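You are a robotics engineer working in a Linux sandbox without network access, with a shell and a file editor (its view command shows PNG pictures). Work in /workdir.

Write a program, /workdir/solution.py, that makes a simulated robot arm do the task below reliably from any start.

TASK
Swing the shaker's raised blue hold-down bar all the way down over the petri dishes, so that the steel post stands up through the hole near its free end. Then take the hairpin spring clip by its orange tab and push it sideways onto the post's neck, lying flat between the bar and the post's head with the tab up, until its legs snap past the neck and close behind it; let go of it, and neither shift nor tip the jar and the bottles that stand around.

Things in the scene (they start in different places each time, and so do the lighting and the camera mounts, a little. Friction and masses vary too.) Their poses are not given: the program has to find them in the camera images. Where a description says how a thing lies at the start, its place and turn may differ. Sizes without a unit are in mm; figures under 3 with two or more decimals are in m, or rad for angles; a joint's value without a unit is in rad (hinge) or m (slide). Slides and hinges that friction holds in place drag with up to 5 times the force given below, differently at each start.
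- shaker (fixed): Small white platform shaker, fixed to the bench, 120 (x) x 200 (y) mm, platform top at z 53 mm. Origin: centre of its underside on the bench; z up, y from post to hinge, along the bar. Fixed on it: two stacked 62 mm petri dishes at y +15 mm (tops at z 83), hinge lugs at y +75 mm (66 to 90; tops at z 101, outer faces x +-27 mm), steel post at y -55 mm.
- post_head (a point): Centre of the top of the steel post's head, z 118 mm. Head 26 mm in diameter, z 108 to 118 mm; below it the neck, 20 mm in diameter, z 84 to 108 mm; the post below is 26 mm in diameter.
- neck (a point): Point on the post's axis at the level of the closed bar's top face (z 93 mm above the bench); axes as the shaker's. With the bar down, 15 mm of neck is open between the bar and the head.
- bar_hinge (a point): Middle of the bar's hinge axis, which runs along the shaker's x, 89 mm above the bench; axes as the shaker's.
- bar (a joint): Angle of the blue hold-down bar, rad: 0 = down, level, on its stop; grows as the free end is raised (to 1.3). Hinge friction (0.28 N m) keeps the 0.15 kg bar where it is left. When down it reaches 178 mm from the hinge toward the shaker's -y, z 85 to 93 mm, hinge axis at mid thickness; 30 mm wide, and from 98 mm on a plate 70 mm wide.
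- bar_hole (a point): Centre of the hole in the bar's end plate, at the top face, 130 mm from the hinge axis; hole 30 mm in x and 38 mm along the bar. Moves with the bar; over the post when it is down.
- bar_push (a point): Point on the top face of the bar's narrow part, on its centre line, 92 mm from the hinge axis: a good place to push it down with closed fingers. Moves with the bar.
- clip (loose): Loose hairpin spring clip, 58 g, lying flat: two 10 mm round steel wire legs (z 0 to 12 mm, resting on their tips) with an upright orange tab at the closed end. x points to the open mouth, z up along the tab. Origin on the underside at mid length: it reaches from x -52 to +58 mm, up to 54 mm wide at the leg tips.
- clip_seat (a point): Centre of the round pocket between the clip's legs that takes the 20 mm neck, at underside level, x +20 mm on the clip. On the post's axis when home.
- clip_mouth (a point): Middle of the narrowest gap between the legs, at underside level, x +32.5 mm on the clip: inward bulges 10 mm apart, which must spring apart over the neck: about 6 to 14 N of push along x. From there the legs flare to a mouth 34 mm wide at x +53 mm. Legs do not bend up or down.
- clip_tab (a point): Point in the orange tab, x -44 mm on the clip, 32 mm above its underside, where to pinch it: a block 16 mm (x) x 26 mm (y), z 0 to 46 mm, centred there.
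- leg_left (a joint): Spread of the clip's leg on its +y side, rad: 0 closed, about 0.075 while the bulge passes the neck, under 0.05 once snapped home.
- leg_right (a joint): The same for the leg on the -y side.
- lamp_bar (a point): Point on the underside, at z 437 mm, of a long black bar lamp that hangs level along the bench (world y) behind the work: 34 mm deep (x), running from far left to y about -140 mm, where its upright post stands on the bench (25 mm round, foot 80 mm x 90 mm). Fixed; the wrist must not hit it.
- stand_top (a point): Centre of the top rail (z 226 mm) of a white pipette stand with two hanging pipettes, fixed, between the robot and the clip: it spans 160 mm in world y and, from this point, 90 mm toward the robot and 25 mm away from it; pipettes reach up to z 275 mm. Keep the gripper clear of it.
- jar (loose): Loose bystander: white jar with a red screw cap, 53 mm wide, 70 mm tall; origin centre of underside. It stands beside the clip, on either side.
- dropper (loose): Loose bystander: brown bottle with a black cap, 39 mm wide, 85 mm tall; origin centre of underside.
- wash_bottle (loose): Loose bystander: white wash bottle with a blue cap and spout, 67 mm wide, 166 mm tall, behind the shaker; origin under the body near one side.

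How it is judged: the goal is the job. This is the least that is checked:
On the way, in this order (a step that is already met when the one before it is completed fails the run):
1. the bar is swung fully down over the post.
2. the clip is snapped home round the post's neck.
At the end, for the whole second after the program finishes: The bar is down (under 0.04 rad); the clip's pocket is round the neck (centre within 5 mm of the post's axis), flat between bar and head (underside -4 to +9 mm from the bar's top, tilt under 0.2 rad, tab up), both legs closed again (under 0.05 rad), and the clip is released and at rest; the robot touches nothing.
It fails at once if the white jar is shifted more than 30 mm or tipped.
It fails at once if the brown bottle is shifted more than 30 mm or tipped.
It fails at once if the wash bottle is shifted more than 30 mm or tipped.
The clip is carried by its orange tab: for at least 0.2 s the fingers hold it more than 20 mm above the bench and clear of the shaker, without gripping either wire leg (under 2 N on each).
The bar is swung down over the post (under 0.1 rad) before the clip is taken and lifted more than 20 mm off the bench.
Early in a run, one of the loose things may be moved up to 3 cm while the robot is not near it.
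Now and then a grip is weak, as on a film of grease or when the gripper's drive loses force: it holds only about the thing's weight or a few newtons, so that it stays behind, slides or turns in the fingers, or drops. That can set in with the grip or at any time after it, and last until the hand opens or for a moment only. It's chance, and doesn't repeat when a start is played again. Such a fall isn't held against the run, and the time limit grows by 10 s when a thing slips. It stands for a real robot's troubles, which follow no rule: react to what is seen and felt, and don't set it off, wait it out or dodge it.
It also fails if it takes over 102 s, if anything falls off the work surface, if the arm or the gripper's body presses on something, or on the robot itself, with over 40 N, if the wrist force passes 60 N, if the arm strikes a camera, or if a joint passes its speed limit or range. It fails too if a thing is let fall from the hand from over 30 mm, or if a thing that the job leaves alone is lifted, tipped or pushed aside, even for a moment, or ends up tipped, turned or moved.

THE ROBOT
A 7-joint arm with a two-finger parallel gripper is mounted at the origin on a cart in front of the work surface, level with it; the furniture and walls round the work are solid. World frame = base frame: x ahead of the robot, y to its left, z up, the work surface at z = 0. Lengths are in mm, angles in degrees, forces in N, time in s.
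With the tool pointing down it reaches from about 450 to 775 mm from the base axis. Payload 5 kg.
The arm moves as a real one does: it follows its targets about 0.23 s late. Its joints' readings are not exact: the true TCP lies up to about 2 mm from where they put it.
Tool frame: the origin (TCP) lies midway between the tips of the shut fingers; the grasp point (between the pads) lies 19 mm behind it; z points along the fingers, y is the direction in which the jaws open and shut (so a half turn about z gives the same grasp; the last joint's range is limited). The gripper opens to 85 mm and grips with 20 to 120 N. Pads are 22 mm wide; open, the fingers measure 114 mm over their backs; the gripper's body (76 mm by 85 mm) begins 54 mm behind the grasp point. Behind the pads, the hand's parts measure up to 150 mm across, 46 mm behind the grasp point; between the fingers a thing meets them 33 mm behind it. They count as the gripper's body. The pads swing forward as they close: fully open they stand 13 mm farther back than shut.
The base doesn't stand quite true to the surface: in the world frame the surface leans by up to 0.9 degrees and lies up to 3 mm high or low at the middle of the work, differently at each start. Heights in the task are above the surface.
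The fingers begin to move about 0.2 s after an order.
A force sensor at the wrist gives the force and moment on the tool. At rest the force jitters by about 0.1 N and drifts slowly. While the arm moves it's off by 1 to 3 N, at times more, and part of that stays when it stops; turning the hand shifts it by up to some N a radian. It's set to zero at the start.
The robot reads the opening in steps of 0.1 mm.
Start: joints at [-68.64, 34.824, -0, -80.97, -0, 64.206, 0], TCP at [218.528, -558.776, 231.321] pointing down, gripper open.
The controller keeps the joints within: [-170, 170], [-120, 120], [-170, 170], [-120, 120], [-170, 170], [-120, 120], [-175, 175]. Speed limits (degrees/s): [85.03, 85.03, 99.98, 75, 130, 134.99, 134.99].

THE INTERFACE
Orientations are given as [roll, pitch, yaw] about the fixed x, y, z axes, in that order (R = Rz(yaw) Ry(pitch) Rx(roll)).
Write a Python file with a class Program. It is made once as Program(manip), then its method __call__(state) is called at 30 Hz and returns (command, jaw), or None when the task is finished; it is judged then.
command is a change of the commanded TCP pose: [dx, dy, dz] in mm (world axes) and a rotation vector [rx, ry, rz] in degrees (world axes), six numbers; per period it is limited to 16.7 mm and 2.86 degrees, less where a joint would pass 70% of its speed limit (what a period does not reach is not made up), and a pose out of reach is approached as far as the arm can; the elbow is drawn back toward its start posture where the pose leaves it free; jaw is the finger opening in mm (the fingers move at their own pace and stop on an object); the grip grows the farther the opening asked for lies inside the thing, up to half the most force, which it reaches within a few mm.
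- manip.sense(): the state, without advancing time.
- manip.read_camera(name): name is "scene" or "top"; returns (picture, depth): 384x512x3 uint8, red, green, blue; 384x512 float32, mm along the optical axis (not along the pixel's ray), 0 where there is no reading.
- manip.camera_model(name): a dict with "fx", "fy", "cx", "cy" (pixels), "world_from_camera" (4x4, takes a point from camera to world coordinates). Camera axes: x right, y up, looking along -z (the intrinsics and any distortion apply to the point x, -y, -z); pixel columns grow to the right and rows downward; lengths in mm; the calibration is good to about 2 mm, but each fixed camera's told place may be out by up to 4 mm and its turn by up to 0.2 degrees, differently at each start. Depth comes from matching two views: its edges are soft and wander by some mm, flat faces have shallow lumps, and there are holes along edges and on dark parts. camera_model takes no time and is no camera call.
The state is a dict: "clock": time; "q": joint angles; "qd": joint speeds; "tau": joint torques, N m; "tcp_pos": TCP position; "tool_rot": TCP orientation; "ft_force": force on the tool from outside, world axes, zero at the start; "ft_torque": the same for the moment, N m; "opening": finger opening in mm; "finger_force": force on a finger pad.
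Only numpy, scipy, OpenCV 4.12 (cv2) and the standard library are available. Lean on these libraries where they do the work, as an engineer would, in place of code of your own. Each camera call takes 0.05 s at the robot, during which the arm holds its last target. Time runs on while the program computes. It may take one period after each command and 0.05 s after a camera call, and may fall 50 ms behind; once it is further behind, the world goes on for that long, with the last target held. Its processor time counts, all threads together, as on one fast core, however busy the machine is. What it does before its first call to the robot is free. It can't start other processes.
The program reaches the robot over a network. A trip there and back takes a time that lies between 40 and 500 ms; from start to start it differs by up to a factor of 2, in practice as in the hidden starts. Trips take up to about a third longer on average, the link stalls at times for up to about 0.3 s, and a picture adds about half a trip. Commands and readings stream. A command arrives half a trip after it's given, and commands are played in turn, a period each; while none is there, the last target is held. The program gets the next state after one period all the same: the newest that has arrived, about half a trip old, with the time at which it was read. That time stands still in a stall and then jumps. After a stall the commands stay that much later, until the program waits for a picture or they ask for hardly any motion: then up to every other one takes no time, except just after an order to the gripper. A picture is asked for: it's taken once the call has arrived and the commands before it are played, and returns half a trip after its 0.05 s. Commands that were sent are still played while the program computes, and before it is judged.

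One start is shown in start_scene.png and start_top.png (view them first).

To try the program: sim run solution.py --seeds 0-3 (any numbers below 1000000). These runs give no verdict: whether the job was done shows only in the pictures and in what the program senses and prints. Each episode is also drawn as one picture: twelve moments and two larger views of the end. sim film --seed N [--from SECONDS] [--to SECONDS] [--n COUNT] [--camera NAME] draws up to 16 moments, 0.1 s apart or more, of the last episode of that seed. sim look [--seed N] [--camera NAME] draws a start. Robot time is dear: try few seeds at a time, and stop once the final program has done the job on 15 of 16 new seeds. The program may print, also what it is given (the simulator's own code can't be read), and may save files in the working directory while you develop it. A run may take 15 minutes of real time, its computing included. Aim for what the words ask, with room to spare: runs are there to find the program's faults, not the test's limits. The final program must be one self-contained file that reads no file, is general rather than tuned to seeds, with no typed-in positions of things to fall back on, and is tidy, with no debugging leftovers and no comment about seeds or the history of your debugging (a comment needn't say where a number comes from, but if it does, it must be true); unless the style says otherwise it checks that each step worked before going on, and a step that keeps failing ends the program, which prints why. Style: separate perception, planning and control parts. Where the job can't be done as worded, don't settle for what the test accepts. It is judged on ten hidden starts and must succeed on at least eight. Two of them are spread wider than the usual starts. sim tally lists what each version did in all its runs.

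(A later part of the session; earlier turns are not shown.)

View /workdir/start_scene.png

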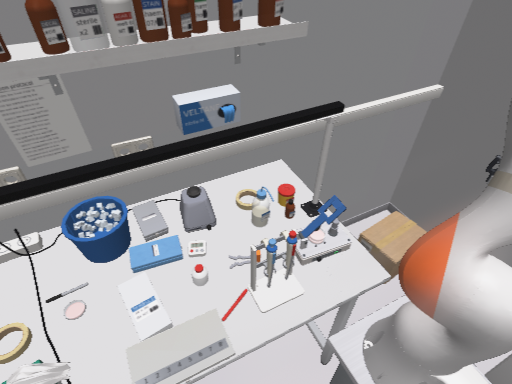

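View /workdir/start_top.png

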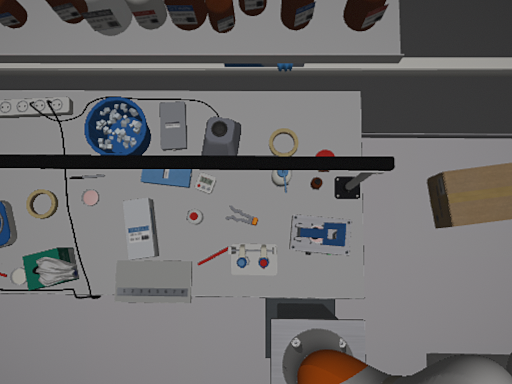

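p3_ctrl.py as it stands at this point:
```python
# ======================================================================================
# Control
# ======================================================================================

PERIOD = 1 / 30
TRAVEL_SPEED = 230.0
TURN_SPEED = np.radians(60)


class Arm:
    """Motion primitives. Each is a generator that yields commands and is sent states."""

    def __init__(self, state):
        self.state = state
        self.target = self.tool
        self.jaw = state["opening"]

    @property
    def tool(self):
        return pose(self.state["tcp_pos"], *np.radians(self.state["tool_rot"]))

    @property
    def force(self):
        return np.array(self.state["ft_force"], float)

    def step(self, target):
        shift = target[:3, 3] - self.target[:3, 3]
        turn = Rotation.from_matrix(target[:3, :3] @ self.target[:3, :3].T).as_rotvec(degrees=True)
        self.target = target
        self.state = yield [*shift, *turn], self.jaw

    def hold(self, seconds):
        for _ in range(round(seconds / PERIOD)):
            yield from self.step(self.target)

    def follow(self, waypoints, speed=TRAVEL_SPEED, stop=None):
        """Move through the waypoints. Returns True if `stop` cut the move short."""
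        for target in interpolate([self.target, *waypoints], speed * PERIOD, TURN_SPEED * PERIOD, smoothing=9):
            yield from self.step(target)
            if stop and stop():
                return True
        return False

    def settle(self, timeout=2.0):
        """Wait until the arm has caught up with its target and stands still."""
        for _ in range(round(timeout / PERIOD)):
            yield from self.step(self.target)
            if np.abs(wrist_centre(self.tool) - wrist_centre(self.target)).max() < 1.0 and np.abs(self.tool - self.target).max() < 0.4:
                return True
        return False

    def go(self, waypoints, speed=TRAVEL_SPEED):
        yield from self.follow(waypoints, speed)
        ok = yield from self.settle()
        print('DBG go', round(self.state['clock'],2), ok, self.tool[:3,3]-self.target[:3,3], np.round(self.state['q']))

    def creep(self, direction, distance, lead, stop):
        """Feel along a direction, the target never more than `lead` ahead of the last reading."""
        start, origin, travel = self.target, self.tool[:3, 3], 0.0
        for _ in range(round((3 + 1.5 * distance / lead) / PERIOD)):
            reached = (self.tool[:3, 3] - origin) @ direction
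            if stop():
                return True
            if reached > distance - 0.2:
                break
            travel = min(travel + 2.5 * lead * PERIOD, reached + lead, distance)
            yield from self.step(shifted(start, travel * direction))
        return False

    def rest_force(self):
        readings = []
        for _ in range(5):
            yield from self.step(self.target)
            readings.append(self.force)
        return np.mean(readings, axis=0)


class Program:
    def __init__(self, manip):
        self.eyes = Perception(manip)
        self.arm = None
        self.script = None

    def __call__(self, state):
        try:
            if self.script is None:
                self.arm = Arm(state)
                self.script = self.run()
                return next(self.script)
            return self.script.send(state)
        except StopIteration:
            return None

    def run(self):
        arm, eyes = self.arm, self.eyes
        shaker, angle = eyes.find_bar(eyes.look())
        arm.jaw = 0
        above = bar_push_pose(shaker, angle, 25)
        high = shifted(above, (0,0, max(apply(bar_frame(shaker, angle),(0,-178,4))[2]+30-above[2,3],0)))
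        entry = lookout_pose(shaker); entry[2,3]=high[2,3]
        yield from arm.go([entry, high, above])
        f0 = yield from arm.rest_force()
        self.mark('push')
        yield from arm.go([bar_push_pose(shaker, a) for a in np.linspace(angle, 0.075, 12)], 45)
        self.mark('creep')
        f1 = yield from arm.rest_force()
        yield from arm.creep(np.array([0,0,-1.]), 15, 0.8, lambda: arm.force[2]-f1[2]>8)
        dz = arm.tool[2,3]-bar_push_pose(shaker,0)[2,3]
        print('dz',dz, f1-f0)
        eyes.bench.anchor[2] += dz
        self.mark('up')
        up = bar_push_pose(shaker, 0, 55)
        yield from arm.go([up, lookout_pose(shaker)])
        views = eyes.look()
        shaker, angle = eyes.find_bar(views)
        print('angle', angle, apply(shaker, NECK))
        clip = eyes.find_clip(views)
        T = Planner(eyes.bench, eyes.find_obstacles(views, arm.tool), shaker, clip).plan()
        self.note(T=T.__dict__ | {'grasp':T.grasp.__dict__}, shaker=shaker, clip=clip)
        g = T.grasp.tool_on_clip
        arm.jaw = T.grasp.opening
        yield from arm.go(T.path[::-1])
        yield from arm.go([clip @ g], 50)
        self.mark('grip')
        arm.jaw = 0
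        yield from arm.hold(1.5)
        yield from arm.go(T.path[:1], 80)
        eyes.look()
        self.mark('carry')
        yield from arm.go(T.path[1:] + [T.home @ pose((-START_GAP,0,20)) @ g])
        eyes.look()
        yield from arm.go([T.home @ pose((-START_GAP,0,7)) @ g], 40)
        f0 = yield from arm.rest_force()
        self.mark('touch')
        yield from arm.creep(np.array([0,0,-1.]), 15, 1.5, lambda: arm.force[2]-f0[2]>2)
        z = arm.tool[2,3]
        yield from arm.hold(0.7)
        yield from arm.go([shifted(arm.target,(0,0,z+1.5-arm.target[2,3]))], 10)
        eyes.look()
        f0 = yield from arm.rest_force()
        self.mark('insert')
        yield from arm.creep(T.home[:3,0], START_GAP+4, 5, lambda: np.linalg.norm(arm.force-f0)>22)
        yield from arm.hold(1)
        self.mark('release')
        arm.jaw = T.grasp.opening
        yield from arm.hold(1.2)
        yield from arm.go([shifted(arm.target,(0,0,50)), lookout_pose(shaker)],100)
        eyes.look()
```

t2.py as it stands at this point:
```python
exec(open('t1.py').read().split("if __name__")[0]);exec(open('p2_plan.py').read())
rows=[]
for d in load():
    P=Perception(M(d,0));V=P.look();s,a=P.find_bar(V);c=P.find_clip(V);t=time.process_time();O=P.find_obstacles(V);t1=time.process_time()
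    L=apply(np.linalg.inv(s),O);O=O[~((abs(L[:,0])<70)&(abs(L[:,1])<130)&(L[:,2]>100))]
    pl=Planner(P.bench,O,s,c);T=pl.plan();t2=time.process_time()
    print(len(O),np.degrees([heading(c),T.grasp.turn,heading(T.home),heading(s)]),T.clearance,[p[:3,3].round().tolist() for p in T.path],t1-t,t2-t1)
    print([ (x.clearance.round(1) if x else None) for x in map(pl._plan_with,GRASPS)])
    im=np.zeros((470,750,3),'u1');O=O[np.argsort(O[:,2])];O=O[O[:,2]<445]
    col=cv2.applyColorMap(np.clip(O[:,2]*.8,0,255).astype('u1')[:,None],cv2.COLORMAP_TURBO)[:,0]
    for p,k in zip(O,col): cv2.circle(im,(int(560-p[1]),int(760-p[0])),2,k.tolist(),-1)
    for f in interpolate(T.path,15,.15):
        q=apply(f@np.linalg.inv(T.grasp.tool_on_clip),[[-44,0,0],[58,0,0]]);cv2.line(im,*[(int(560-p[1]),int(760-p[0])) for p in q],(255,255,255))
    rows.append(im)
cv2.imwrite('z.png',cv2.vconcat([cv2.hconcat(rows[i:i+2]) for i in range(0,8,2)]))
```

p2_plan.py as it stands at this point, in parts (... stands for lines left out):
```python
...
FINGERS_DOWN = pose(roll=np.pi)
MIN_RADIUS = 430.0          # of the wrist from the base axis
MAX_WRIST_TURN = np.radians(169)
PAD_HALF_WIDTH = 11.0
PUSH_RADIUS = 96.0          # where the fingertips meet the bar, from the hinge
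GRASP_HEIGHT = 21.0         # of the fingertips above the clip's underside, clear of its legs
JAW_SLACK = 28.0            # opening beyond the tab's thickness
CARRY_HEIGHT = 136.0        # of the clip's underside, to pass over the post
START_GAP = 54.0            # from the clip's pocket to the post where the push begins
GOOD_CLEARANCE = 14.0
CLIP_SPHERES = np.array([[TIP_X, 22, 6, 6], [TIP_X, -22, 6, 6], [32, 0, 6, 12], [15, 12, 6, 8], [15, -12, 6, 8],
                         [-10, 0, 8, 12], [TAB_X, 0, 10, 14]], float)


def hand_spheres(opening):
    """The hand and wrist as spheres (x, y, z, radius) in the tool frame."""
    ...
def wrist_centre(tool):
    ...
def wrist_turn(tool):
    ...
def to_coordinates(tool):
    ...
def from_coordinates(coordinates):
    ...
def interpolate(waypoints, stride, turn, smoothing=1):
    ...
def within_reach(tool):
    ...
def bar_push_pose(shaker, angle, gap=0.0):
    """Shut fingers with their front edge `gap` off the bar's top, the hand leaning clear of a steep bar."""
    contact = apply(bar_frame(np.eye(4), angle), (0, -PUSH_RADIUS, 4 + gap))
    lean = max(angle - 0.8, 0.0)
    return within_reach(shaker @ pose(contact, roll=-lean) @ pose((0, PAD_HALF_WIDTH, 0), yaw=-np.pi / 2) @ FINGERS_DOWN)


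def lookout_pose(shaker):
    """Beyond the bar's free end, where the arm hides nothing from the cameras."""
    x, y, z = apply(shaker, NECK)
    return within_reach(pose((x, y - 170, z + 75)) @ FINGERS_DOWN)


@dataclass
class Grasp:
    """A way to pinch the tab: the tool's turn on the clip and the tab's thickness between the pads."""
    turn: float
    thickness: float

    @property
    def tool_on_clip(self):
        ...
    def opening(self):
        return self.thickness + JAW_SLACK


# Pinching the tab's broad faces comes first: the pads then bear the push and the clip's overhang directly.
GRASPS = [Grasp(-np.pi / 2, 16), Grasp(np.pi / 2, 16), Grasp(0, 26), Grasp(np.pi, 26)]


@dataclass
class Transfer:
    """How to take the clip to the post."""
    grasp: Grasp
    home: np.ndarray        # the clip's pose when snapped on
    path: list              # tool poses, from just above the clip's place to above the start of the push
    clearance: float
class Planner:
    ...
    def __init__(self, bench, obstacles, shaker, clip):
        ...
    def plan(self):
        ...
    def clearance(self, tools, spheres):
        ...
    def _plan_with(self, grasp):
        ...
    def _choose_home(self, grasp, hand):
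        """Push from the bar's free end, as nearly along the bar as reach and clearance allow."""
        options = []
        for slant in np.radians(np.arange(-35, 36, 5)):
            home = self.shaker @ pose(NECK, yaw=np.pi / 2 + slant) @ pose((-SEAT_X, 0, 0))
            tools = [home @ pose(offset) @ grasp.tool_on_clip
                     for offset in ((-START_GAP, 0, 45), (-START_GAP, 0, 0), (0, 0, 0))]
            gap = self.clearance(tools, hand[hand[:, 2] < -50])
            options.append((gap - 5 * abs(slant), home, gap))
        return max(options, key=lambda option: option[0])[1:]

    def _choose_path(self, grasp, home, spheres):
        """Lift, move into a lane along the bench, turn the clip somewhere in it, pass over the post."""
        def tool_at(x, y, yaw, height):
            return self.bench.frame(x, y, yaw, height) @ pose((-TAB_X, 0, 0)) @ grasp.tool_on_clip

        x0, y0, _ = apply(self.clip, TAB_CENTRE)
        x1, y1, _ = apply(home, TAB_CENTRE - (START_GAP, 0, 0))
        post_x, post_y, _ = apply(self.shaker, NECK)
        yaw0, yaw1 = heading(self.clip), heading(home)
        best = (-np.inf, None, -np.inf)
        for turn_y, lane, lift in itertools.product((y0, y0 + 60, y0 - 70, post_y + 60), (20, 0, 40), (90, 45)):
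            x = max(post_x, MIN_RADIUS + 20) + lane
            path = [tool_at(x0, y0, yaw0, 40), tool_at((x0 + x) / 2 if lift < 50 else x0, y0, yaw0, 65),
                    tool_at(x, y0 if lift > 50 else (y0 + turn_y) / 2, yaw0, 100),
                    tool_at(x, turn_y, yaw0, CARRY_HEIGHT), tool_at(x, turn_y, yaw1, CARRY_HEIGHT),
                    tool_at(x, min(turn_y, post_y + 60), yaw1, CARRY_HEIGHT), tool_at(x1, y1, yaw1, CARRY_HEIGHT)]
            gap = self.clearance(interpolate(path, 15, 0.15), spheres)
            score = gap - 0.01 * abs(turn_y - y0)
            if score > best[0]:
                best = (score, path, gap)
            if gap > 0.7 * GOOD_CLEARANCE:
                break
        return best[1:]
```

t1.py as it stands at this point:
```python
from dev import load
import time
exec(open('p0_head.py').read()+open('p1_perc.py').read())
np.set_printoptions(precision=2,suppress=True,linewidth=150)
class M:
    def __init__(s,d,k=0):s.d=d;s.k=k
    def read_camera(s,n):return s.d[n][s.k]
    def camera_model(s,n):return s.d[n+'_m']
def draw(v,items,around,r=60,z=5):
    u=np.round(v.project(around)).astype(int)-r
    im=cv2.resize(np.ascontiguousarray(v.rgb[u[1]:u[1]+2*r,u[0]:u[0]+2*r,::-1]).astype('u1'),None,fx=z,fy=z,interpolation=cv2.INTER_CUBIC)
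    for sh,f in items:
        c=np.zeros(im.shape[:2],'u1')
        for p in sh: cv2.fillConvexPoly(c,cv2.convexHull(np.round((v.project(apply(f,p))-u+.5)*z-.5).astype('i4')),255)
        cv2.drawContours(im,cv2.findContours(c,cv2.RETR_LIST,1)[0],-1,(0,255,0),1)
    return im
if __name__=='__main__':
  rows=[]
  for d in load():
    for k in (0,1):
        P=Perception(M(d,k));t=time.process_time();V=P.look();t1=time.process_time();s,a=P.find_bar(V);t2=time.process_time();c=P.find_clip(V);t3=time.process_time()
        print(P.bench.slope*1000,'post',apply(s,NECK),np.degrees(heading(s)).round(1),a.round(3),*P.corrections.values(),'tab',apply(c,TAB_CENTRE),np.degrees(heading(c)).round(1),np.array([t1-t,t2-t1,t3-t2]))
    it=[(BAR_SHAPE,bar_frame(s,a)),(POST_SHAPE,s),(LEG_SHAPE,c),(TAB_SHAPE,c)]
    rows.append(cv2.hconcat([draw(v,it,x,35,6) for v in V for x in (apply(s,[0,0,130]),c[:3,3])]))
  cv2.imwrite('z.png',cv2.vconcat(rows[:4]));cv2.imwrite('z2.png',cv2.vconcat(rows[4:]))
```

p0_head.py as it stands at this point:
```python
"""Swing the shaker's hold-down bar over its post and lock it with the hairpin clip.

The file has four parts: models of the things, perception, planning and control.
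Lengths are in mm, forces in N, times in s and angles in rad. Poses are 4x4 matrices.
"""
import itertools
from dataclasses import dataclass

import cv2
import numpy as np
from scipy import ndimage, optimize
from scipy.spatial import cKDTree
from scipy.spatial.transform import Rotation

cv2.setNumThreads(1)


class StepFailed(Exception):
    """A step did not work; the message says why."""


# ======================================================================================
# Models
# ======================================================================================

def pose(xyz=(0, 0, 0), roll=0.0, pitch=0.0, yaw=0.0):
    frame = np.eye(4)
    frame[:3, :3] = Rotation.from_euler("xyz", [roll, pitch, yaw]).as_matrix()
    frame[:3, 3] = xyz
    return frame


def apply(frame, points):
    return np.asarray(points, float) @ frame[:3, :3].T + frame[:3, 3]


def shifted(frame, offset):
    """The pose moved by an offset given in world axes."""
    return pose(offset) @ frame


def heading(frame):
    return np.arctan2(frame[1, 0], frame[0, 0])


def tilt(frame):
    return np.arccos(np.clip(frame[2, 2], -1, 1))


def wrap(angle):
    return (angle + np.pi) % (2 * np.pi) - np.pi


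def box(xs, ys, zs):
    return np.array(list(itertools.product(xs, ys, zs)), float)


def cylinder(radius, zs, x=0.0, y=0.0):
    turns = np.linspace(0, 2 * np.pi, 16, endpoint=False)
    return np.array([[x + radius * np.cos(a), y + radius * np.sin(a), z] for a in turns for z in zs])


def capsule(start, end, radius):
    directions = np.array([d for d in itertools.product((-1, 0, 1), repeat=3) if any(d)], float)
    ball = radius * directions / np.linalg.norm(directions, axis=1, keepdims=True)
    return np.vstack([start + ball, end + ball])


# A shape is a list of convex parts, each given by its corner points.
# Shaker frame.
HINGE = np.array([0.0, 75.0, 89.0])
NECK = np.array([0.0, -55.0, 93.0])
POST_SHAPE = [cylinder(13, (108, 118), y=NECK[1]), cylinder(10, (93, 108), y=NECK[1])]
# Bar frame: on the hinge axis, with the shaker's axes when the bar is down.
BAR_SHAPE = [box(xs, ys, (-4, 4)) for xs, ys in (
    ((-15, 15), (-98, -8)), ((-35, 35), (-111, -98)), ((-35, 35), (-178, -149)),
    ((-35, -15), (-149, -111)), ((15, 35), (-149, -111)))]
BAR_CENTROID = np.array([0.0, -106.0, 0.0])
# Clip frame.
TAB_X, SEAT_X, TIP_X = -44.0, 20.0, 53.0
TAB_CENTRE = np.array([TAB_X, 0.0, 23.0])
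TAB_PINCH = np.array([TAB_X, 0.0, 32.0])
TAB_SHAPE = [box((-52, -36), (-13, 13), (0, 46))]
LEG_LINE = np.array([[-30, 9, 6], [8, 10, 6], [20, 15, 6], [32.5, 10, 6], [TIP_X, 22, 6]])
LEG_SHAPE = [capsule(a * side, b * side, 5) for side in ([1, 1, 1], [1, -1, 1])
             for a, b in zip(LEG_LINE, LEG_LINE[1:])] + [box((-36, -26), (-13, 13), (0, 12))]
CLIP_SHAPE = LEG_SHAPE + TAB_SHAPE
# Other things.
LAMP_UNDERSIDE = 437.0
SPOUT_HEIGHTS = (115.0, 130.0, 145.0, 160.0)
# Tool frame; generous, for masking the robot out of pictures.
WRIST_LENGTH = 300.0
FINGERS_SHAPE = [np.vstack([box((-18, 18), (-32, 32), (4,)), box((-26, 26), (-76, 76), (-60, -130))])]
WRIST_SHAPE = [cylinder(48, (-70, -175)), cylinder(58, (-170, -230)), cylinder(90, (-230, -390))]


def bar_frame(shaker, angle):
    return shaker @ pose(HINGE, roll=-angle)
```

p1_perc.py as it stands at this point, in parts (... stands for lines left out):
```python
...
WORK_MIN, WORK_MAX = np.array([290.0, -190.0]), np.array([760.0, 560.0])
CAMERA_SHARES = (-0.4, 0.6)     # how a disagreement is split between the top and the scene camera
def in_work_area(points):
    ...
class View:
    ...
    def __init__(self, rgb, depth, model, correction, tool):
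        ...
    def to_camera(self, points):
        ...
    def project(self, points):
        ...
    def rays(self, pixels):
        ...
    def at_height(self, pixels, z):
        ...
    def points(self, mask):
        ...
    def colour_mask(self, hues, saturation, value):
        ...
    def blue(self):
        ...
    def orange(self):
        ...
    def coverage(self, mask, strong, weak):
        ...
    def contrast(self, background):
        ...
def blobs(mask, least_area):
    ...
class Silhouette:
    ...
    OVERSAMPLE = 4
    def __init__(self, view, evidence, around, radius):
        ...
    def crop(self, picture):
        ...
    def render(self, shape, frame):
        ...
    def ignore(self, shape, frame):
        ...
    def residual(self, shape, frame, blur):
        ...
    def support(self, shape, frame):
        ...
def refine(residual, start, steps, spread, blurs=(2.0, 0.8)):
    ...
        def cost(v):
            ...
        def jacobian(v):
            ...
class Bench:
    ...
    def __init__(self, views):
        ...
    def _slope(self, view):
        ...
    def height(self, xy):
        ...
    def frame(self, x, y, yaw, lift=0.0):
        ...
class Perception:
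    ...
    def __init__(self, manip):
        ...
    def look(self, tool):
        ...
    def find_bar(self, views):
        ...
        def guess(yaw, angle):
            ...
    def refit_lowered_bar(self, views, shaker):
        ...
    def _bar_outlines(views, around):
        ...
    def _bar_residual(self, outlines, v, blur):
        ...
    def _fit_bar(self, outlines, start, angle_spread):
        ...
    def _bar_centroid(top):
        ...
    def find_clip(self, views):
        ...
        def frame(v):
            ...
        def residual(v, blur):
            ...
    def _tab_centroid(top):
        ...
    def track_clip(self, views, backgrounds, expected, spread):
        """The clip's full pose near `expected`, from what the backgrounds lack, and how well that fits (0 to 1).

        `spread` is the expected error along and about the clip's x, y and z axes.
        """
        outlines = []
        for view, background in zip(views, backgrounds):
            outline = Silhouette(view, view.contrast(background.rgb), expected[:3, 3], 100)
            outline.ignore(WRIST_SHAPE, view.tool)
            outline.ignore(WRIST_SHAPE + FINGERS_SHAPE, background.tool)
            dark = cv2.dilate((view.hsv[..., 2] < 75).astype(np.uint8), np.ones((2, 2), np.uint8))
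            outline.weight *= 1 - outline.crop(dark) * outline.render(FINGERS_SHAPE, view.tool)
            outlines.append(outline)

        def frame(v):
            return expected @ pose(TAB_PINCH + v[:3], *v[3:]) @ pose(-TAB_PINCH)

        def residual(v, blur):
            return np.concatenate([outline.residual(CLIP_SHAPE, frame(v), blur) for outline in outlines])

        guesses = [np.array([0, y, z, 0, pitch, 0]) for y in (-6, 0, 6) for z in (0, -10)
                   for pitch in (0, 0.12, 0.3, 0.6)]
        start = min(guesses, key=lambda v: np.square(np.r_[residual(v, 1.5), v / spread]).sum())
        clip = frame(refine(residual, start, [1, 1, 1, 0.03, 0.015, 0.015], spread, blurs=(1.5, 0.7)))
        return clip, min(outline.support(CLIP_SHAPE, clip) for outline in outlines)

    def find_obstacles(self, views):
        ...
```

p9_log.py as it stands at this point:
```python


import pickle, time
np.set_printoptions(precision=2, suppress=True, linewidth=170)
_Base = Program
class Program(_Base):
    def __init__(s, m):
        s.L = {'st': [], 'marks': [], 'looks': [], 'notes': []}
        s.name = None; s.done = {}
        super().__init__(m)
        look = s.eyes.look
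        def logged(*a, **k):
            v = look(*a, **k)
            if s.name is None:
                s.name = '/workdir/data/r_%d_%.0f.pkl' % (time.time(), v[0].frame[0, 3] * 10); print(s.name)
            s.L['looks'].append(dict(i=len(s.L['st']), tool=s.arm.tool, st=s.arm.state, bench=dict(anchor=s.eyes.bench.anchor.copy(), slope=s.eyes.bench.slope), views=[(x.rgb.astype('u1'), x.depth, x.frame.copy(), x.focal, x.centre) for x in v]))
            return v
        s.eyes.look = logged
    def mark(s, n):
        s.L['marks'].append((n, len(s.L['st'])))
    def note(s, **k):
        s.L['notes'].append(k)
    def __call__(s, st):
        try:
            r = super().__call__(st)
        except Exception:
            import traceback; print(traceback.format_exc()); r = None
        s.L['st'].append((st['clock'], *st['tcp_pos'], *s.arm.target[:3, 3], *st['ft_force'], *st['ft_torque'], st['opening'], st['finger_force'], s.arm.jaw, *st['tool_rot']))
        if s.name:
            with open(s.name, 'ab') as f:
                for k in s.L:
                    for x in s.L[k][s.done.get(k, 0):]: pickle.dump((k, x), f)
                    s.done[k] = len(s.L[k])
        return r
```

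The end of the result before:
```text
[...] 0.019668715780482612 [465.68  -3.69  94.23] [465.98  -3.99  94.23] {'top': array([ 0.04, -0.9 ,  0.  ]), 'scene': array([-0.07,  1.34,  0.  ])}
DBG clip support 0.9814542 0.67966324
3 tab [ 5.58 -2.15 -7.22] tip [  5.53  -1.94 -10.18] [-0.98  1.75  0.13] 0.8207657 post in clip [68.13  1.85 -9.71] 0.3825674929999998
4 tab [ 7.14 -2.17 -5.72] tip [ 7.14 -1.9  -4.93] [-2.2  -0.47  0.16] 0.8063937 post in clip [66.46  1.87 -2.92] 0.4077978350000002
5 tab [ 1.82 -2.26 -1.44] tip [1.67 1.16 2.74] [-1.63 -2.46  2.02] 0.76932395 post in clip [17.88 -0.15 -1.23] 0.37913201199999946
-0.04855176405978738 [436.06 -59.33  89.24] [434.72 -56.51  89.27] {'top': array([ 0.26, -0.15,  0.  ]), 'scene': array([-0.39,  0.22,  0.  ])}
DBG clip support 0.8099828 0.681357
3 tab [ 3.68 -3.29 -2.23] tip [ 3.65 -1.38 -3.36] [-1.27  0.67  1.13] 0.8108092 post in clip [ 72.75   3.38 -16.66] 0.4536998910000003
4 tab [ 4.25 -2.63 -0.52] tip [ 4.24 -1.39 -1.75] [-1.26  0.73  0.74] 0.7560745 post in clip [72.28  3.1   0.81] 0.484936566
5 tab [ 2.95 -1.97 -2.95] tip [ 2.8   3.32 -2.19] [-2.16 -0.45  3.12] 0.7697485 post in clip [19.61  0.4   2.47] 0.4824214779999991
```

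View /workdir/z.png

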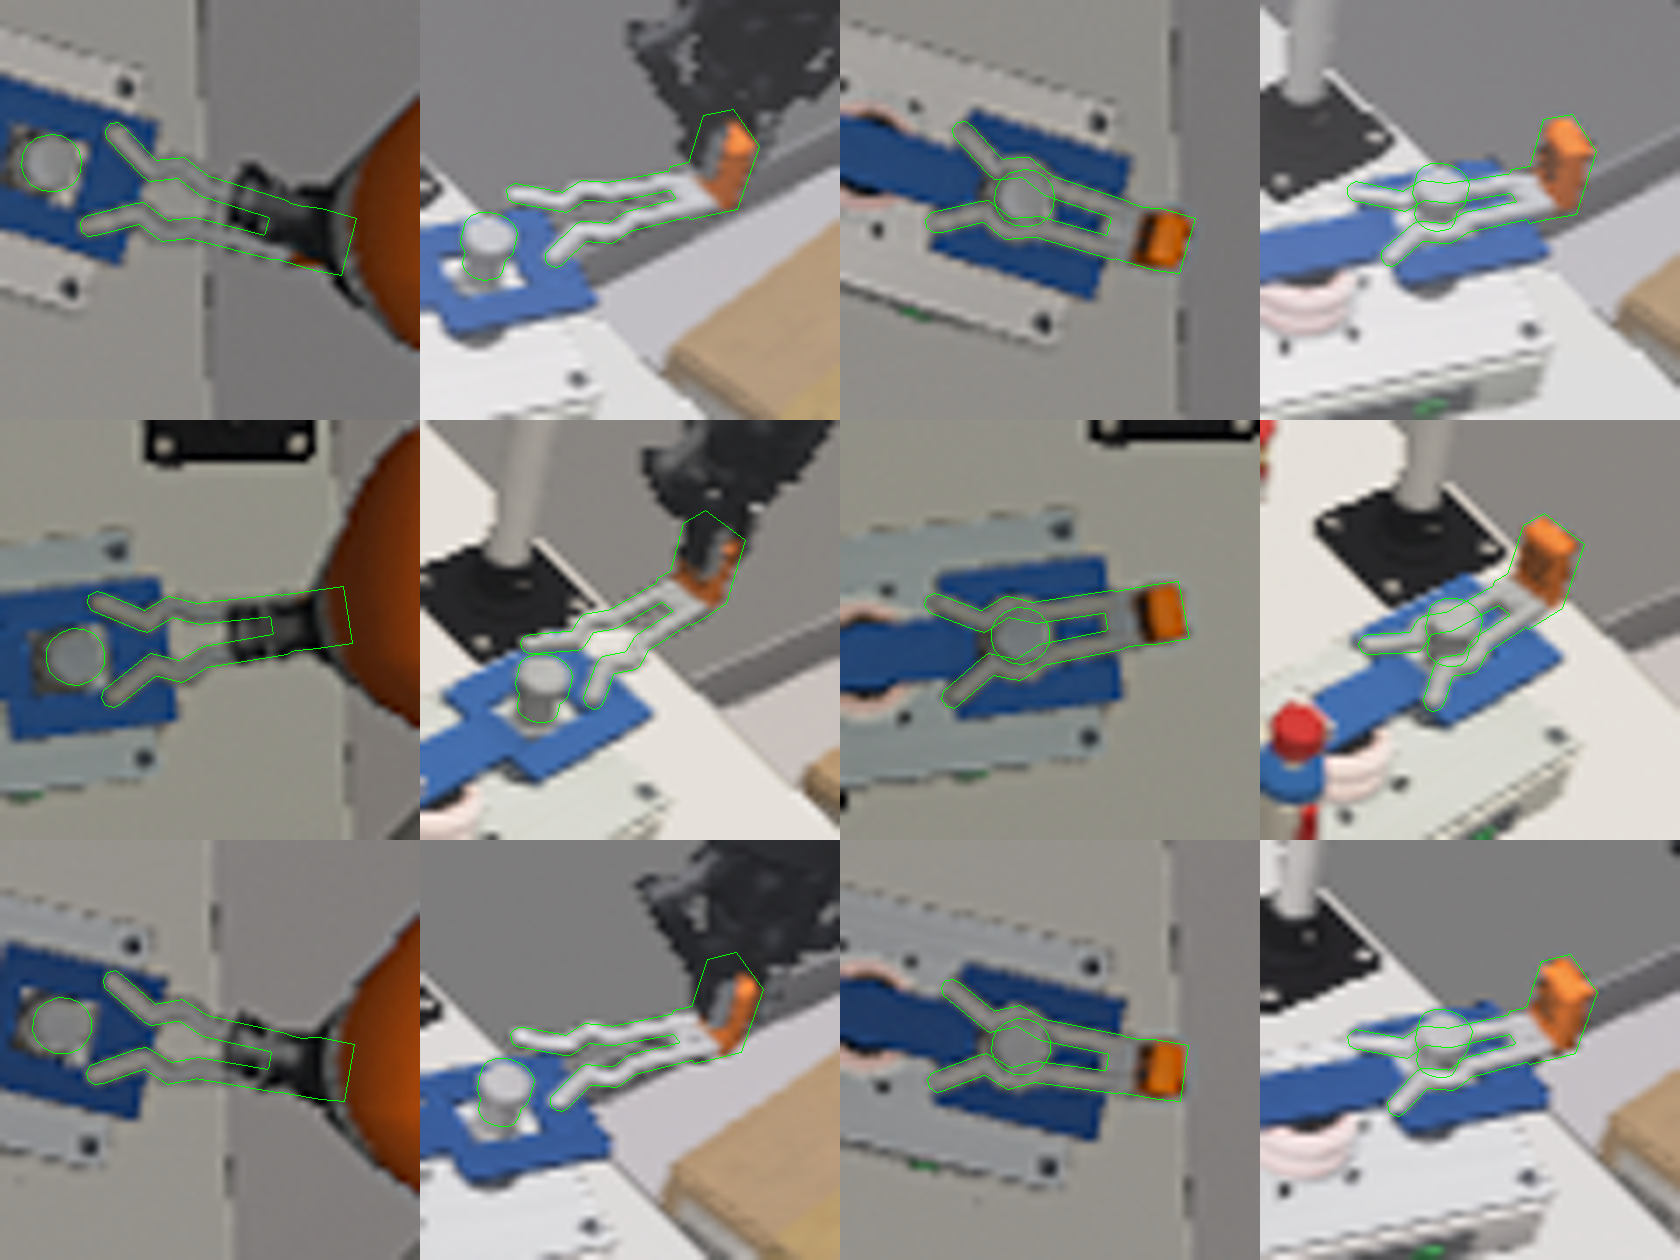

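```bash
cd /workdir; cat > p3_ctrl.py <<'E'
# ======================================================================================
# Control
# ======================================================================================

PERIOD = 1 / 30
TRAVEL_SPEED = 230.0
TURN_SPEED = np.radians(60)
ARM_STIFFNESS_LEAD = 0.65   # lead of the target when feeling for a hard stop (about 35 N/mm)
TIP_STIFFNESS = 5.0         # N/mm, of the held clip at its leg tips
FIRM_GRIP = 30.0
ENGAGED_GAP = 21.0          # from pocket to post when the legs bear on the neck, under its head
SEATED_GAP = 3.5
ATTEMPTS = 4


class Arm:
    """Motion primitives. Each is a generator that yields commands and is sent states."""

    def __init__(self, state):
        self.state = state
        self.target = self.tool
        self.jaw = state["opening"]

    @property
    def tool(self):
        return pose(self.state["tcp_pos"], *np.radians(self.state["tool_rot"]))

    @property
    def force(self):
        return np.array(self.state["ft_force"], float)

    def step(self, target):
        shift = target[:3, 3] - self.target[:3, 3]
        turn = Rotation.from_matrix(target[:3, :3] @ self.target[:3, :3].T).as_rotvec(degrees=True)
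        self.target = target
        self.state = yield [*shift, *turn], self.jaw

    def wait(self, seconds, until=None):
        """Hold still. Returns True if `until` came true within the time."""
        for _ in range(round(seconds / PERIOD)):
            yield from self.step(self.target)
            if until and until():
                return True
        return False

    def follow(self, waypoints, speed=TRAVEL_SPEED, stop=None):
        """Send the target through the waypoints. Returns True if `stop` cut that short."""
        for target in interpolate([self.target, *waypoints], speed * PERIOD, TURN_SPEED * PERIOD, smoothing=9):
            yield from self.step(target)
            if stop and stop():
                return True
        return False

    def error(self):
        """How far the fingertips or the wrist are from their targets."""
        marks = [(0, 0, 0), (100, 0, 0), (0, 0, -WRIST_LENGTH / 2)]
        return np.linalg.norm(apply(self.tool, marks) - apply(self.target, marks), axis=1).max()

    def arrived(self):
        return self.error() < (1.5 if np.abs(self.state["qd"]).max() < 0.25 else 0.6)

    def go(self, waypoints, speed=TRAVEL_SPEED):
        """Move through the waypoints and come to rest at the last."""
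        for _ in range(2):
            yield from self.follow(waypoints, speed)
            if (yield from self.wait(2.5, self.arrived)):
                return
            # Motion that the controller had to clip is not made up: start again from where the arm is.
            self.target, waypoints, speed = self.tool, waypoints[-1:], 30.0
        raise StepFailed("the arm does not reach its target")

    def creep(self, direction, distance, lead, stop):
        """Feel along a direction. Returns True if `stop` came true.

        The target is never more than `lead` ahead of the last reading, which bounds the
        contact force however late the readings come.
        """
        start, origin, travel = self.target, self.tool[:3, 3], 0.0
        for _ in range(round((3 + 1.5 * distance / lead) / PERIOD)):
            if stop():
                return True
            if travel >= distance:
                break
            reached = (self.tool[:3, 3] - origin) @ direction
            travel = min(travel + 2.5 * lead * PERIOD, reached + lead, distance)
            yield from self.step(shifted(start, travel * direction))
        yield from self.wait(1.5, lambda: stop() or self.arrived())
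        return stop()

    def rest_force(self):
        readings = []
        for _ in range(4):
            yield from self.step(self.target)
            readings.append(self.force)
        return np.mean(readings, axis=0)

    def open(self, width):
        self.jaw = width
        if not (yield from self.wait(2.5, lambda: self.state["opening"] > width - 1.5)):
            raise StepFailed("the fingers do not open")

    def holds(self, thickness):
        return abs(self.state["opening"] - thickness) < 5

    def holds_firmly(self, thickness):
        return self.holds(thickness) and self.state["finger_force"] > FIRM_GRIP

    def grip(self, thickness):
        """Shut the fingers. Returns True if they hold something that thick firmly."""
        self.jaw = 0.0
        yield from self.wait(1.8, lambda: self.holds_firmly(thickness))
        yield from self.wait(0.15)
        return self.holds_firmly(thickness)


class SnapDetector:
    """Follows the push force: it peaks at the bulges, falls away, and rises again at the back of the pocket."""

    def __init__(self):
        self.peak = 0.0
        self.trough = None

    @property
    def snapped(self):
        return self.trough is not None

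    def bottomed(self, push, gap):
        """Takes a reading; True once the neck meets the back of the pocket."""
        self.peak = max(self.peak, push)
        if self.snapped:
            self.trough = min(self.trough, push)
        elif gap < 13 and self.peak > 3 and push < 0.35 * self.peak:
            self.trough = push
        return self.snapped and gap < 4 and push > self.trough + 2


class Job:
    """The steps of the task, each checked before the next."""

    def __init__(self, arm, eyes):
        self.arm, self.eyes = arm, eyes
        self.shaker = None
        self.backgrounds = None     # views of the lowered bar without the clip on it

    def run(self):
        try:
            yield from self.lower_bar()
            yield from self.lock_bar()
            print("Done: the bar is down and the clip is home.")
        except StepFailed as failure:
            print(f"Stopped: {failure}.")

    def look(self):
        return self.eyes.look(self.arm.tool)

    def retreat(self, waypoints):
        yield from self.arm.go([*waypoints, lookout_pose(self.shaker)])

    # ---- The bar ----

    def lower_bar(self):
        self.shaker, angle = self.eyes.find_bar(self.look())
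        for _ in range(3):
            stopped = yield from self.push_bar(angle)
            self.backgrounds = self.look()
            self.shaker, angle = self.eyes.find_bar(self.backgrounds)
            print('DBG bar', stopped, angle, self.arm.state['clock'])
            if stopped and angle < 0.1:
                self.shaker = self.eyes.refit_lowered_bar(self.backgrounds, self.shaker)
                return
            print(f"The bar is not on its stop yet ({angle:.2f} rad).")
        raise StepFailed("the bar does not go down")

    def push_bar(self, angle):
        """Swing the bar along its arc and feel for its stop. Returns True if the stop was felt."""
        arm, shaker = self.arm, self.shaker
        near_stop = 7.0 / PUSH_RADIUS
        angle = max(angle, near_stop)
        arm.jaw = 0.0
        yield from arm.go(bar_approach(shaker, angle))
        yield from arm.go([bar_push_pose(shaker, a) for a in np.linspace(angle, near_stop, 12)], 45)
        drag = (yield from arm.rest_force())[2]
        stopped = yield from arm.creep(-shaker[:3, 2], 15, ARM_STIFFNESS_LEAD, lambda: arm.force[2] > drag + 6)
        if stopped:
            self.eyes.bench.anchor[2] = arm.tool[2, 3] - bar_push_pose(shaker, 0)[2, 3] + self.eyes.bench.anchor[2]
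        print('DBG dz', self.eyes.bench.anchor[2], drag)
        yield from self.retreat([bar_push_pose(shaker, 0, gap=55)])
        return stopped

    # ---- The clip ----

    def lock_bar(self):
        views, on_bar = self.backgrounds, None
        for attempt in range(ATTEMPTS + 1):
            clip = self.clip_on_bar(views, on_bar)
            if clip is not None and is_home(self.shaker, clip):
                return
            if attempt == ATTEMPTS:
                break
            if clip is not None:
                print("The clip lies on the bar but is not home.")
                on_bar = yield from self.push_from_bar(clip)
            else:
                on_bar = yield from self.bring_from_bench(views)
            views = self.look()
        raise StepFailed(f"the clip is not home after {ATTEMPTS} attempts")

    def clip_on_bar(self, views, expected):
        """The clip's pose if it lies on the bar about where it was left, else None."""
        if expected is None:
            return None
        clip, support = self.eyes.track_clip(views, self.backgrounds, expected, (8, 5, 3, 0.05, 0.1, 0.15))
        print('DBG final', post_on_clip(self.shaker, clip), tilt(clip), support, self.arm.state['clock'])
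        return clip if support > 0.55 and tilt(clip) < 0.25 else None

    def bring_from_bench(self, views):
        """Fetch the clip and push it on. Returns where it was left on the bar, or None."""
        arm, eyes = self.arm, self.eyes
        clip = eyes.find_clip(views)
        transfer = Planner(eyes.bench, eyes.find_obstacles(views), self.shaker, clip).plan()
        grasp, path = transfer.grasp, transfer.path
        print('DBG plan', clip[:3,3], np.degrees([heading(clip), grasp.turn, heading(transfer.home), heading(self.shaker)]), transfer.clearance)
        pick = clip @ grasp.tool_on_clip
        arm.jaw = grasp.opening
        yield from arm.go(path[::-1])
        yield from arm.go([pick], 60)
        if not (yield from self.pinch(grasp)):
            print("The fingers did not get a firm hold of the tab.")
            yield from arm.open(grasp.opening)
            yield from self.retreat(path)
            return None

        hover = transfer.home @ pose((-HOVER_GAP, 0, HOVER_HEIGHT)) @ grasp.tool_on_clip
        route = list(interpolate([pick, *path, hover], 10, 0.1))
        post_y = apply(self.shaker, NECK)[1]
        mark('carry')
        # Short of the post, a failing grip is met by putting the clip back; past it, the bar is nearer.
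        if (yield from arm.follow(route, stop=lambda: arm.target[1, 3] > post_y and not arm.holds_firmly(grasp.thickness))):
            print("The grip failed on the way.")
        else:
            yield from arm.go([hover])
            tool_on_clip = self.see_grip(grasp.tool_on_clip, grasp)
            if tool_on_clip is not None:
                left_at = yield from self.push_on(transfer.home, tool_on_clip, grasp)
                if left_at is not None:
                    yield from self.let_go(grasp)
                    return left_at
            yield from arm.go([hover])
        yield from self.put_back(route, grasp)
        return None

    def pinch(self, grasp):
        """Grip the tab, opening and shutting again if the hold is weak."""
        for _ in range(3):
            if (yield from self.arm.grip(grasp.thickness)):
                return True
            if not self.arm.holds(grasp.thickness):
                break
            print("The grip is weak: taking hold again.")
            yield from self.arm.open(grasp.opening)
        return False

    def put_back(self, route, grasp):
        """Take the clip, if still held, back along its route, set it down and go to the lookout."""
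        arm = self.arm
        here = nearest_index(route, arm.target)
        if arm.holds(grasp.thickness):
            above = shifted(route[0], (0, 0, 26))
            back = [tool for tool in route[here::-1] if tool[2, 3] > above[2, 3]]
            yield from arm.go([*back, above])
            # A light grip lets a clip that has slid square itself on the bench.
            arm.jaw = grasp.thickness - 1.0
            yield from arm.wait(0.3)
            yield from arm.go([shifted(route[0], (0, 0, 2))], 30)
            here = 0
        else:
            print("The clip is no longer in the hand.")
        yield from arm.open(grasp.opening)
        yield from self.retreat(route[here + 1:nearest_index(route, lookout_pose(self.shaker)) + 1])

    def see_grip(self, tool_on_clip, grasp):
        """The tool's pose on the held clip as the cameras show it; None if that hold is no use."""
        if not self.arm.holds(grasp.thickness):
            return None
        expected = self.arm.tool @ np.linalg.inv(tool_on_clip)
        clip, support = self.eyes.track_clip(self.look(), self.backgrounds, expected, (8, 8, 8, 0.05, 0.2, 0.08))
        d = np.linalg.inv(expected) @ clip
        print('DBG held', apply(d, BULGE) - BULGE, Rotation.from_matrix(d[:3,:3]).as_euler('xyz', degrees=True), support, self.arm.state['clock'])
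        if support < 0.55 or tilt(clip) > 0.3:
            print("The clip does not sit level in the fingers.")
            return None
        return np.linalg.inv(steadied(expected, clip)) @ self.arm.tool

    def push_on(self, home, tool_on_clip, grasp):
        """From above the bar's end: set the height by touch and push. Returns the clip's pose, or None if it jams."""
        arm = self.arm
        up = home[:3, 2]
        free = (yield from arm.rest_force()) @ up
        start = home @ pose((-START_GAP, 0, 0)) @ tool_on_clip
        yield from arm.go([shifted(start, 4 * up)], 60)
        mark('touch')
        touched = yield from arm.creep(-up, 8, 1.1, lambda: arm.force @ up > free + 1.8)
        if touched:
            rise = (arm.tool - start)[:3, 3] @ up + (arm.force @ up - free) / TIP_STIFFNESS
            print('DBG touch', rise, arm.state['clock'])
            tool_on_clip = pose((0, 0, rise)) @ tool_on_clip
        yield from arm.follow([home @ pose((-START_GAP, 0, 1.2)) @ tool_on_clip], 20)
        yield from arm.go([home @ pose((-ENGAGED_GAP - 12, 0, 1.2)) @ tool_on_clip], 30)
        return (yield from self.snap(home, tool_on_clip, grasp))

    def snap(self, home, tool_on_clip, grasp):
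        """Push the legs past the neck. Returns the clip's pose once it is home, or None after backing off."""
        arm = self.arm
        axis = home[:3, 0]
        free = yield from arm.rest_force()
        detector = SnapDetector()
        mark('snap')

        def clip():
            return arm.tool @ np.linalg.inv(tool_on_clip)

        def gap():
            return post_on_clip(self.shaker, clip())[0] - SEAT_X

        def jammed():
            return np.linalg.norm(arm.force - free) > 24

        def stop():
            return (detector.bottomed((free - arm.force) @ axis, gap()) or jammed() or not arm.holds(grasp.thickness)
                    or (gap() < ENGAGED_GAP and not arm.holds_firmly(grasp.thickness)))

        for _ in range(3):
            yield from arm.creep(axis, gap() + 1.0, 4.5, stop)
            print('DBG snap', gap(), detector.peak, detector.trough, arm.force - free, arm.state['opening'], arm.state['finger_force'], arm.state['clock'])
            if detector.snapped and gap() < SEATED_GAP + 1:
                return clip()
            if jammed() or arm.state["opening"] < grasp.thickness - 5:
                break
            if not arm.holds_firmly(grasp.thickness):
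                print("The grip is weak at the post: taking hold again.")
                yield from arm.go([shifted(arm.target, ((arm.tool - arm.target)[:3, 3] @ axis) * axis)], 20)
                yield from arm.open(grasp.thickness + CAGE_SLACK)
                yield from arm.grip(grasp.thickness)
                if arm.holds(grasp.thickness):
                    continue
            tool_on_clip = self.see_grip(tool_on_clip, grasp)
            if tool_on_clip is None:
                break
            if is_home(self.shaker, clip()):
                return clip()
        print("The clip does not go onto the neck.")
        yield from arm.go([shifted(arm.target, -(START_GAP + 4 - max(gap(), 0)) * axis)], 25)
        return None

    def let_go(self, grasp):
        mark('release')
        yield from self.arm.open(grasp.opening)
        yield from self.retreat([shifted(self.arm.target, (0, 0, 55))])

    def push_from_bar(self, clip):
        """Take the clip where it lies on the bar and push it the rest of the way."""
        arm, grasp = self.arm, GRASPS[0]
        home = home_pose(self.shaker, heading(clip) - heading(self.shaker))
        pick = shifted(home, (*(apply(clip, TAB_CENTRE) - apply(home, TAB_CENTRE))[:2], 0)) @ grasp.tool_on_clip
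        arm.jaw = grasp.opening
        yield from arm.go([shifted(pick, (0, 0, 55))])
        yield from arm.go([pick], 60)
        if (yield from self.pinch(grasp)):
            yield from arm.creep(home[:3, 0], post_on_clip(self.shaker, clip)[0] - SEAT_X, 4.5, lambda: False)
        yield from self.let_go(grasp)
        return home


class Program:
    def __init__(self, manip):
        self.eyes = Perception(manip)
        self.arm = None
        self.script = None

    def __call__(self, state):
        try:
            if self.script is None:
                self.arm = Arm(state)
                self.script = Job(self.arm, self.eyes).run()
                return next(self.script)
            return self.script.send(state)
        except StopIteration:
            return None
E
python3 - <<'E'
s=open('p2_plan.py').read()
s=s.replace("CARRY_HEIGHT = 136.0 ","CARRY_HEIGHT = 142.0 ")
s=s.replace("START_GAP = 54.0            # from the clip's pocket to the post where the push begins","""HOVER_GAP = 56.0            # from the clip's pocket to the post where its hold is looked at
HOVER_HEIGHT = 28.0         # above the bar, at that place
START_GAP = 48.0            # where the leg tips touch down on the bar and the push begins""")
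s=s.replace("GOOD_CLEARANCE = 14.0","CAGE_SLACK = 8.0            # opening beyond the tab's thickness that frees it but keeps it upright\nGOOD_CLEARANCE = 14.0")
s=s.replace("((-START_GAP, 0, 45), (-START_GAP, 0, 0), (0, 0, 0))","((-HOVER_GAP, 0, 45), (-HOVER_GAP, 0, 0), (0, 0, 0))").replace("TAB_CENTRE - (START_GAP, 0, 0)","TAB_CENTRE - (HOVER_GAP, 0, 0)")
s=s.replace("home = self.shaker @ pose(NECK, yaw=np.pi / 2 + slant) @ pose((-SEAT_X, 0, 0))","home = home_pose(self.shaker, np.pi / 2 + slant)")
s=s.replace('''def lookout_pose''','''def bar_approach(shaker, angle):
    """Waypoints over the raised bar's free end to just off its top face."""
    ready = bar_push_pose(shaker, angle, gap=25)
    over = [lookout_pose(shaker), ready.copy()]
    for tool in over:
        tool[2, 3] = max(apply(bar_frame(shaker, angle), (0, -BAR_LENGTH, 4))[2] + 35, ready[2, 3], 150)
    return [*over, ready]


def lookout_pose''')
s=s.replace('''@dataclass
class Grasp:''','''def home_pose(shaker, yaw):
    """The clip snapped onto the post, turned by `yaw` on the shaker."""
    return shaker @ pose(NECK, yaw=yaw) @ pose((-SEAT_X, 0, 0))


def post_on_clip(shaker, clip):
    return apply(np.linalg.inv(clip) @ shaker, NECK)


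def is_home(shaker, clip):
    x, y, z = post_on_clip(shaker, clip)
    return np.hypot(x - SEAT_X, y) < SEATED_GAP and abs(z) < 6 and tilt(clip) < 0.15


def steadied(expected, seen):
    """The seen clip pose, without the small turns from `expected` that are only measuring noise."""
    change = np.linalg.inv(expected) @ seen
    angles = Rotation.from_matrix(change[:3, :3]).as_euler("xyz")
    angles[np.abs(angles) < (0.08, 0.03, 0.03)] = 0
    return expected @ pose(apply(change, BULGE), *angles) @ pose(-BULGE)


def nearest_index(route, tool):
    marks = [(0, 0, 0), (100, 0, 0)]
    return int(np.argmin([np.linalg.norm(apply(other, marks) - apply(tool, marks)) for other in route]))


@dataclass
class Grasp:''')
s=s.replace("GOOD_CLEARANCE = 14.0","SEATED_GAP = 3.5            # from the pocket to the post's axis when home\nGOOD_CLEARANCE = 14.0")
open('p2_plan.py','w').write(s)
s=open('p3_ctrl.py').read().replace("SEATED_GAP = 3.5\n","");open('p3_ctrl.py','w').write(s)
s=open('p0_head.py').read()
s=s.replace("BAR_SHAPE = [","BAR_LENGTH = 178.0\nBAR_SHAPE = [").replace("(-178, -149)","(-BAR_LENGTH, -149)").replace("TAB_SHAPE = [","BULGE = np.array([32.5, 0.0, 0.0])\nTAB_SHAPE = [")
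s=s.replace("[[-30, 9, 6], [8, 10, 6], [20, 15, 6], [32.5, 10, 6], [TIP_X, 22, 6]]","[[-30, 9, 5], [8, 10, 5], [20, 15, 5], [32.5, 10, 5], [TIP_X, 22, 5]]")
open('p0_head.py','w').write(s)
s=open('p1_perc.py').read()
s=s.replace("for y in (-6, 0, 6) for z in (0, -10)\n                   for pitch in (0, 0.12, 0.3, 0.6)]","for y in (-4, 4) for z in (0, -10) for pitch in (0, 0.15, 0.4)]")
open('p1_perc.py','w').write(s)
s=open('p9_log.py').read()
s=s.replace("        super().__init__(m)","        super().__init__(m)\n        global mark; mark = s.mark")
s=s.replace("        if s.name:\n","""        key = (st['finger_force'] > 30, st['opening'] > 8, s.arm.jaw)
        if key[2] == 0 and s.key[2] == 0 and s.key[:2] == (True, True) and key[:2] != (True, True): print('   EVENT grip lost', st['clock'], st['finger_force'], st['opening'], st['tcp_pos'])
        s.key = key
        if s.name:
""").replace("s.done = {}","s.done = {}; s.key = (0,0,1)")
open('p9_log.py','w').write(s)
E
cat > mk.sh <<'E'
cat p0_head.py p1_perc.py p2_plan.py p3_ctrl.py p9_log.py $1 > trial.py
E
sh mk.sh; sim run trial.py --seeds 3-6
```

```text
seed 3: ran (55.33 s, 0.51 s of it while the program computed)
  peaks (forces smoothed over 0.04 s; joint_speed as a share of its limit): {'wrist_N': 37.13, 'joint_speed': 0.56}
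  printed:
    /workdir/data/r_1799221885_3907.pkl
    DBG dz -3.590763330210777 9.949431977324673
    DBG bar True -0.032235260189962554 22.9417
    DBG clip support 0.88254875 0.71441275
    DBG plan [541.62 178.52  -3.37] [ 37.94 -90.    86.84  -3.16] 14.0
    DBG held [-2.2   1.52  0.13] [-1.06 -0.27  0.77] 0.7841519 36.0
    DBG touch -0.39556735737047044 41.8833
    DBG snap 0.01758119815675485 5.350048340906542 -2.4062424593431624 [1.32 0.22 0.33] 14.934000000000001 58.70112597942352 49.55
    DBG final [20.11  0.44  1.64] 0.04756920809446897 0.7727792 52.3417
    Done: the bar is down and the clip is home.
seed 4: ran (42.85 s, 0.49 s of it while the program computed)
  peaks (forces smoothed over 0.04 s; joint_speed as a share of its limit): {'wrist_N': 26.9, 'joint_speed': 0.54}
  printed:
    /workdir/data/r_1799221884_4293.pkl
    DBG dz 3.382658403643447 5.641680377733724
    DBG bar True -0.038819038922883235 15.4333
    DBG clip support 0.96394753 0.6686331
    DBG plan [539.65 274.93   2.96] [ 69.47 -90.    74.55 -15.46] 14.0
    DBG held [ 1.03  0.9  -0.24] [-3.54  0.66  0.16] 0.788784 26.45
    DBG touch -0.41272170696881 31.1333
    DBG snap 0.5820093685318355 4.864520600310209 -2.62678845676099 [ 1.49  0.21 -0.21] 14.934000000000001 58.5992431640625 37.775
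    DBG final [19.06  0.38  1.33] 0.022259712714945524 0.77715844 40.2917
    Done: the bar is down and the clip is home.
seed 5: ran (51.39 s, 0.64 s of it while the program computed)
  peaks (forces smoothed over 0.04 s; joint_speed as a share of its limit): {'wrist_N': 28.71, 'joint_speed': 0.53}
  printed:
    /workdir/data/r_1799221884_3889.pkl
    DBG dz -1.0517468797004028 2.028878379432693
    DBG bar True -0.0659003831463105 17.5917
    DBG clip support 0.95958793 0.73065126
    DBG plan [480.66 253.94  -0.21] [-46.48 -90.    79.24 -10.76] 11.37894369245835
       EVENT grip lost 33.1917 25.54724872112274 15.504 [ 444.59 -138.39  138.  ]
    DBG held [ 0.08 -1.   -7.65] [-0.8   1.67 -0.04] 0.84338534 33.2917
    DBG touch -2.3617717595701144 39.5167
    DBG snap 0.23982291387130772 5.1725976488692 -2.2518584732842464 [ 1.12 -0.69 -0.12] 14.592 64.87799763679504 46.1917
    DBG final [19.58  0.74  3.29] 0.05103765038751959 0.77866393 48.825
    Done: the bar is down and the clip is home.
seed 6: ran (47.58 s, 0.46 s of it while the program computed)
  peaks (forces smoothed over 0.04 s; joint_speed as a share of its limit): {'wrist_N': 30.99, 'joint_speed': 0.61}
  printed:
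    /workdir/data/r_1799221885_4141.pkl
    DBG dz 3.0146636870108523 8.470447303119693
    DBG bar True -0.045659743246946057 16.6583
    DBG clip support 0.9098665 0.6973846
    DBG plan [532.1  279.29   3.2 ] [ 37.35 -90.    81.98  -8.02] 14.0
    DBG held [-1.15 -1.78 -3.12] [-2.46  3.51  0.71] 0.8124336 29.5833
    DBG snap 1.2664051772393563 5.452096061234658 -2.2557845706170743 [ 1.57 -1.39 -0.22] 14.934000000000001 58.77411425113678 42.2583
    DBG final [20.42  0.61  2.1 ] 0.02736345540219599 0.75277793 44.9583
    Done: the bar is down and the clip is home.
seed 3 drawn, picture: /workdir/pics/film_18_3.png
seed 4 drawn, picture: /workdir/pics/film_18_4.png
seed 5 drawn, picture: /workdir/pics/film_18_5.png
seed 6 drawn, picture: /workdir/pics/film_18_6.png
4 run
```

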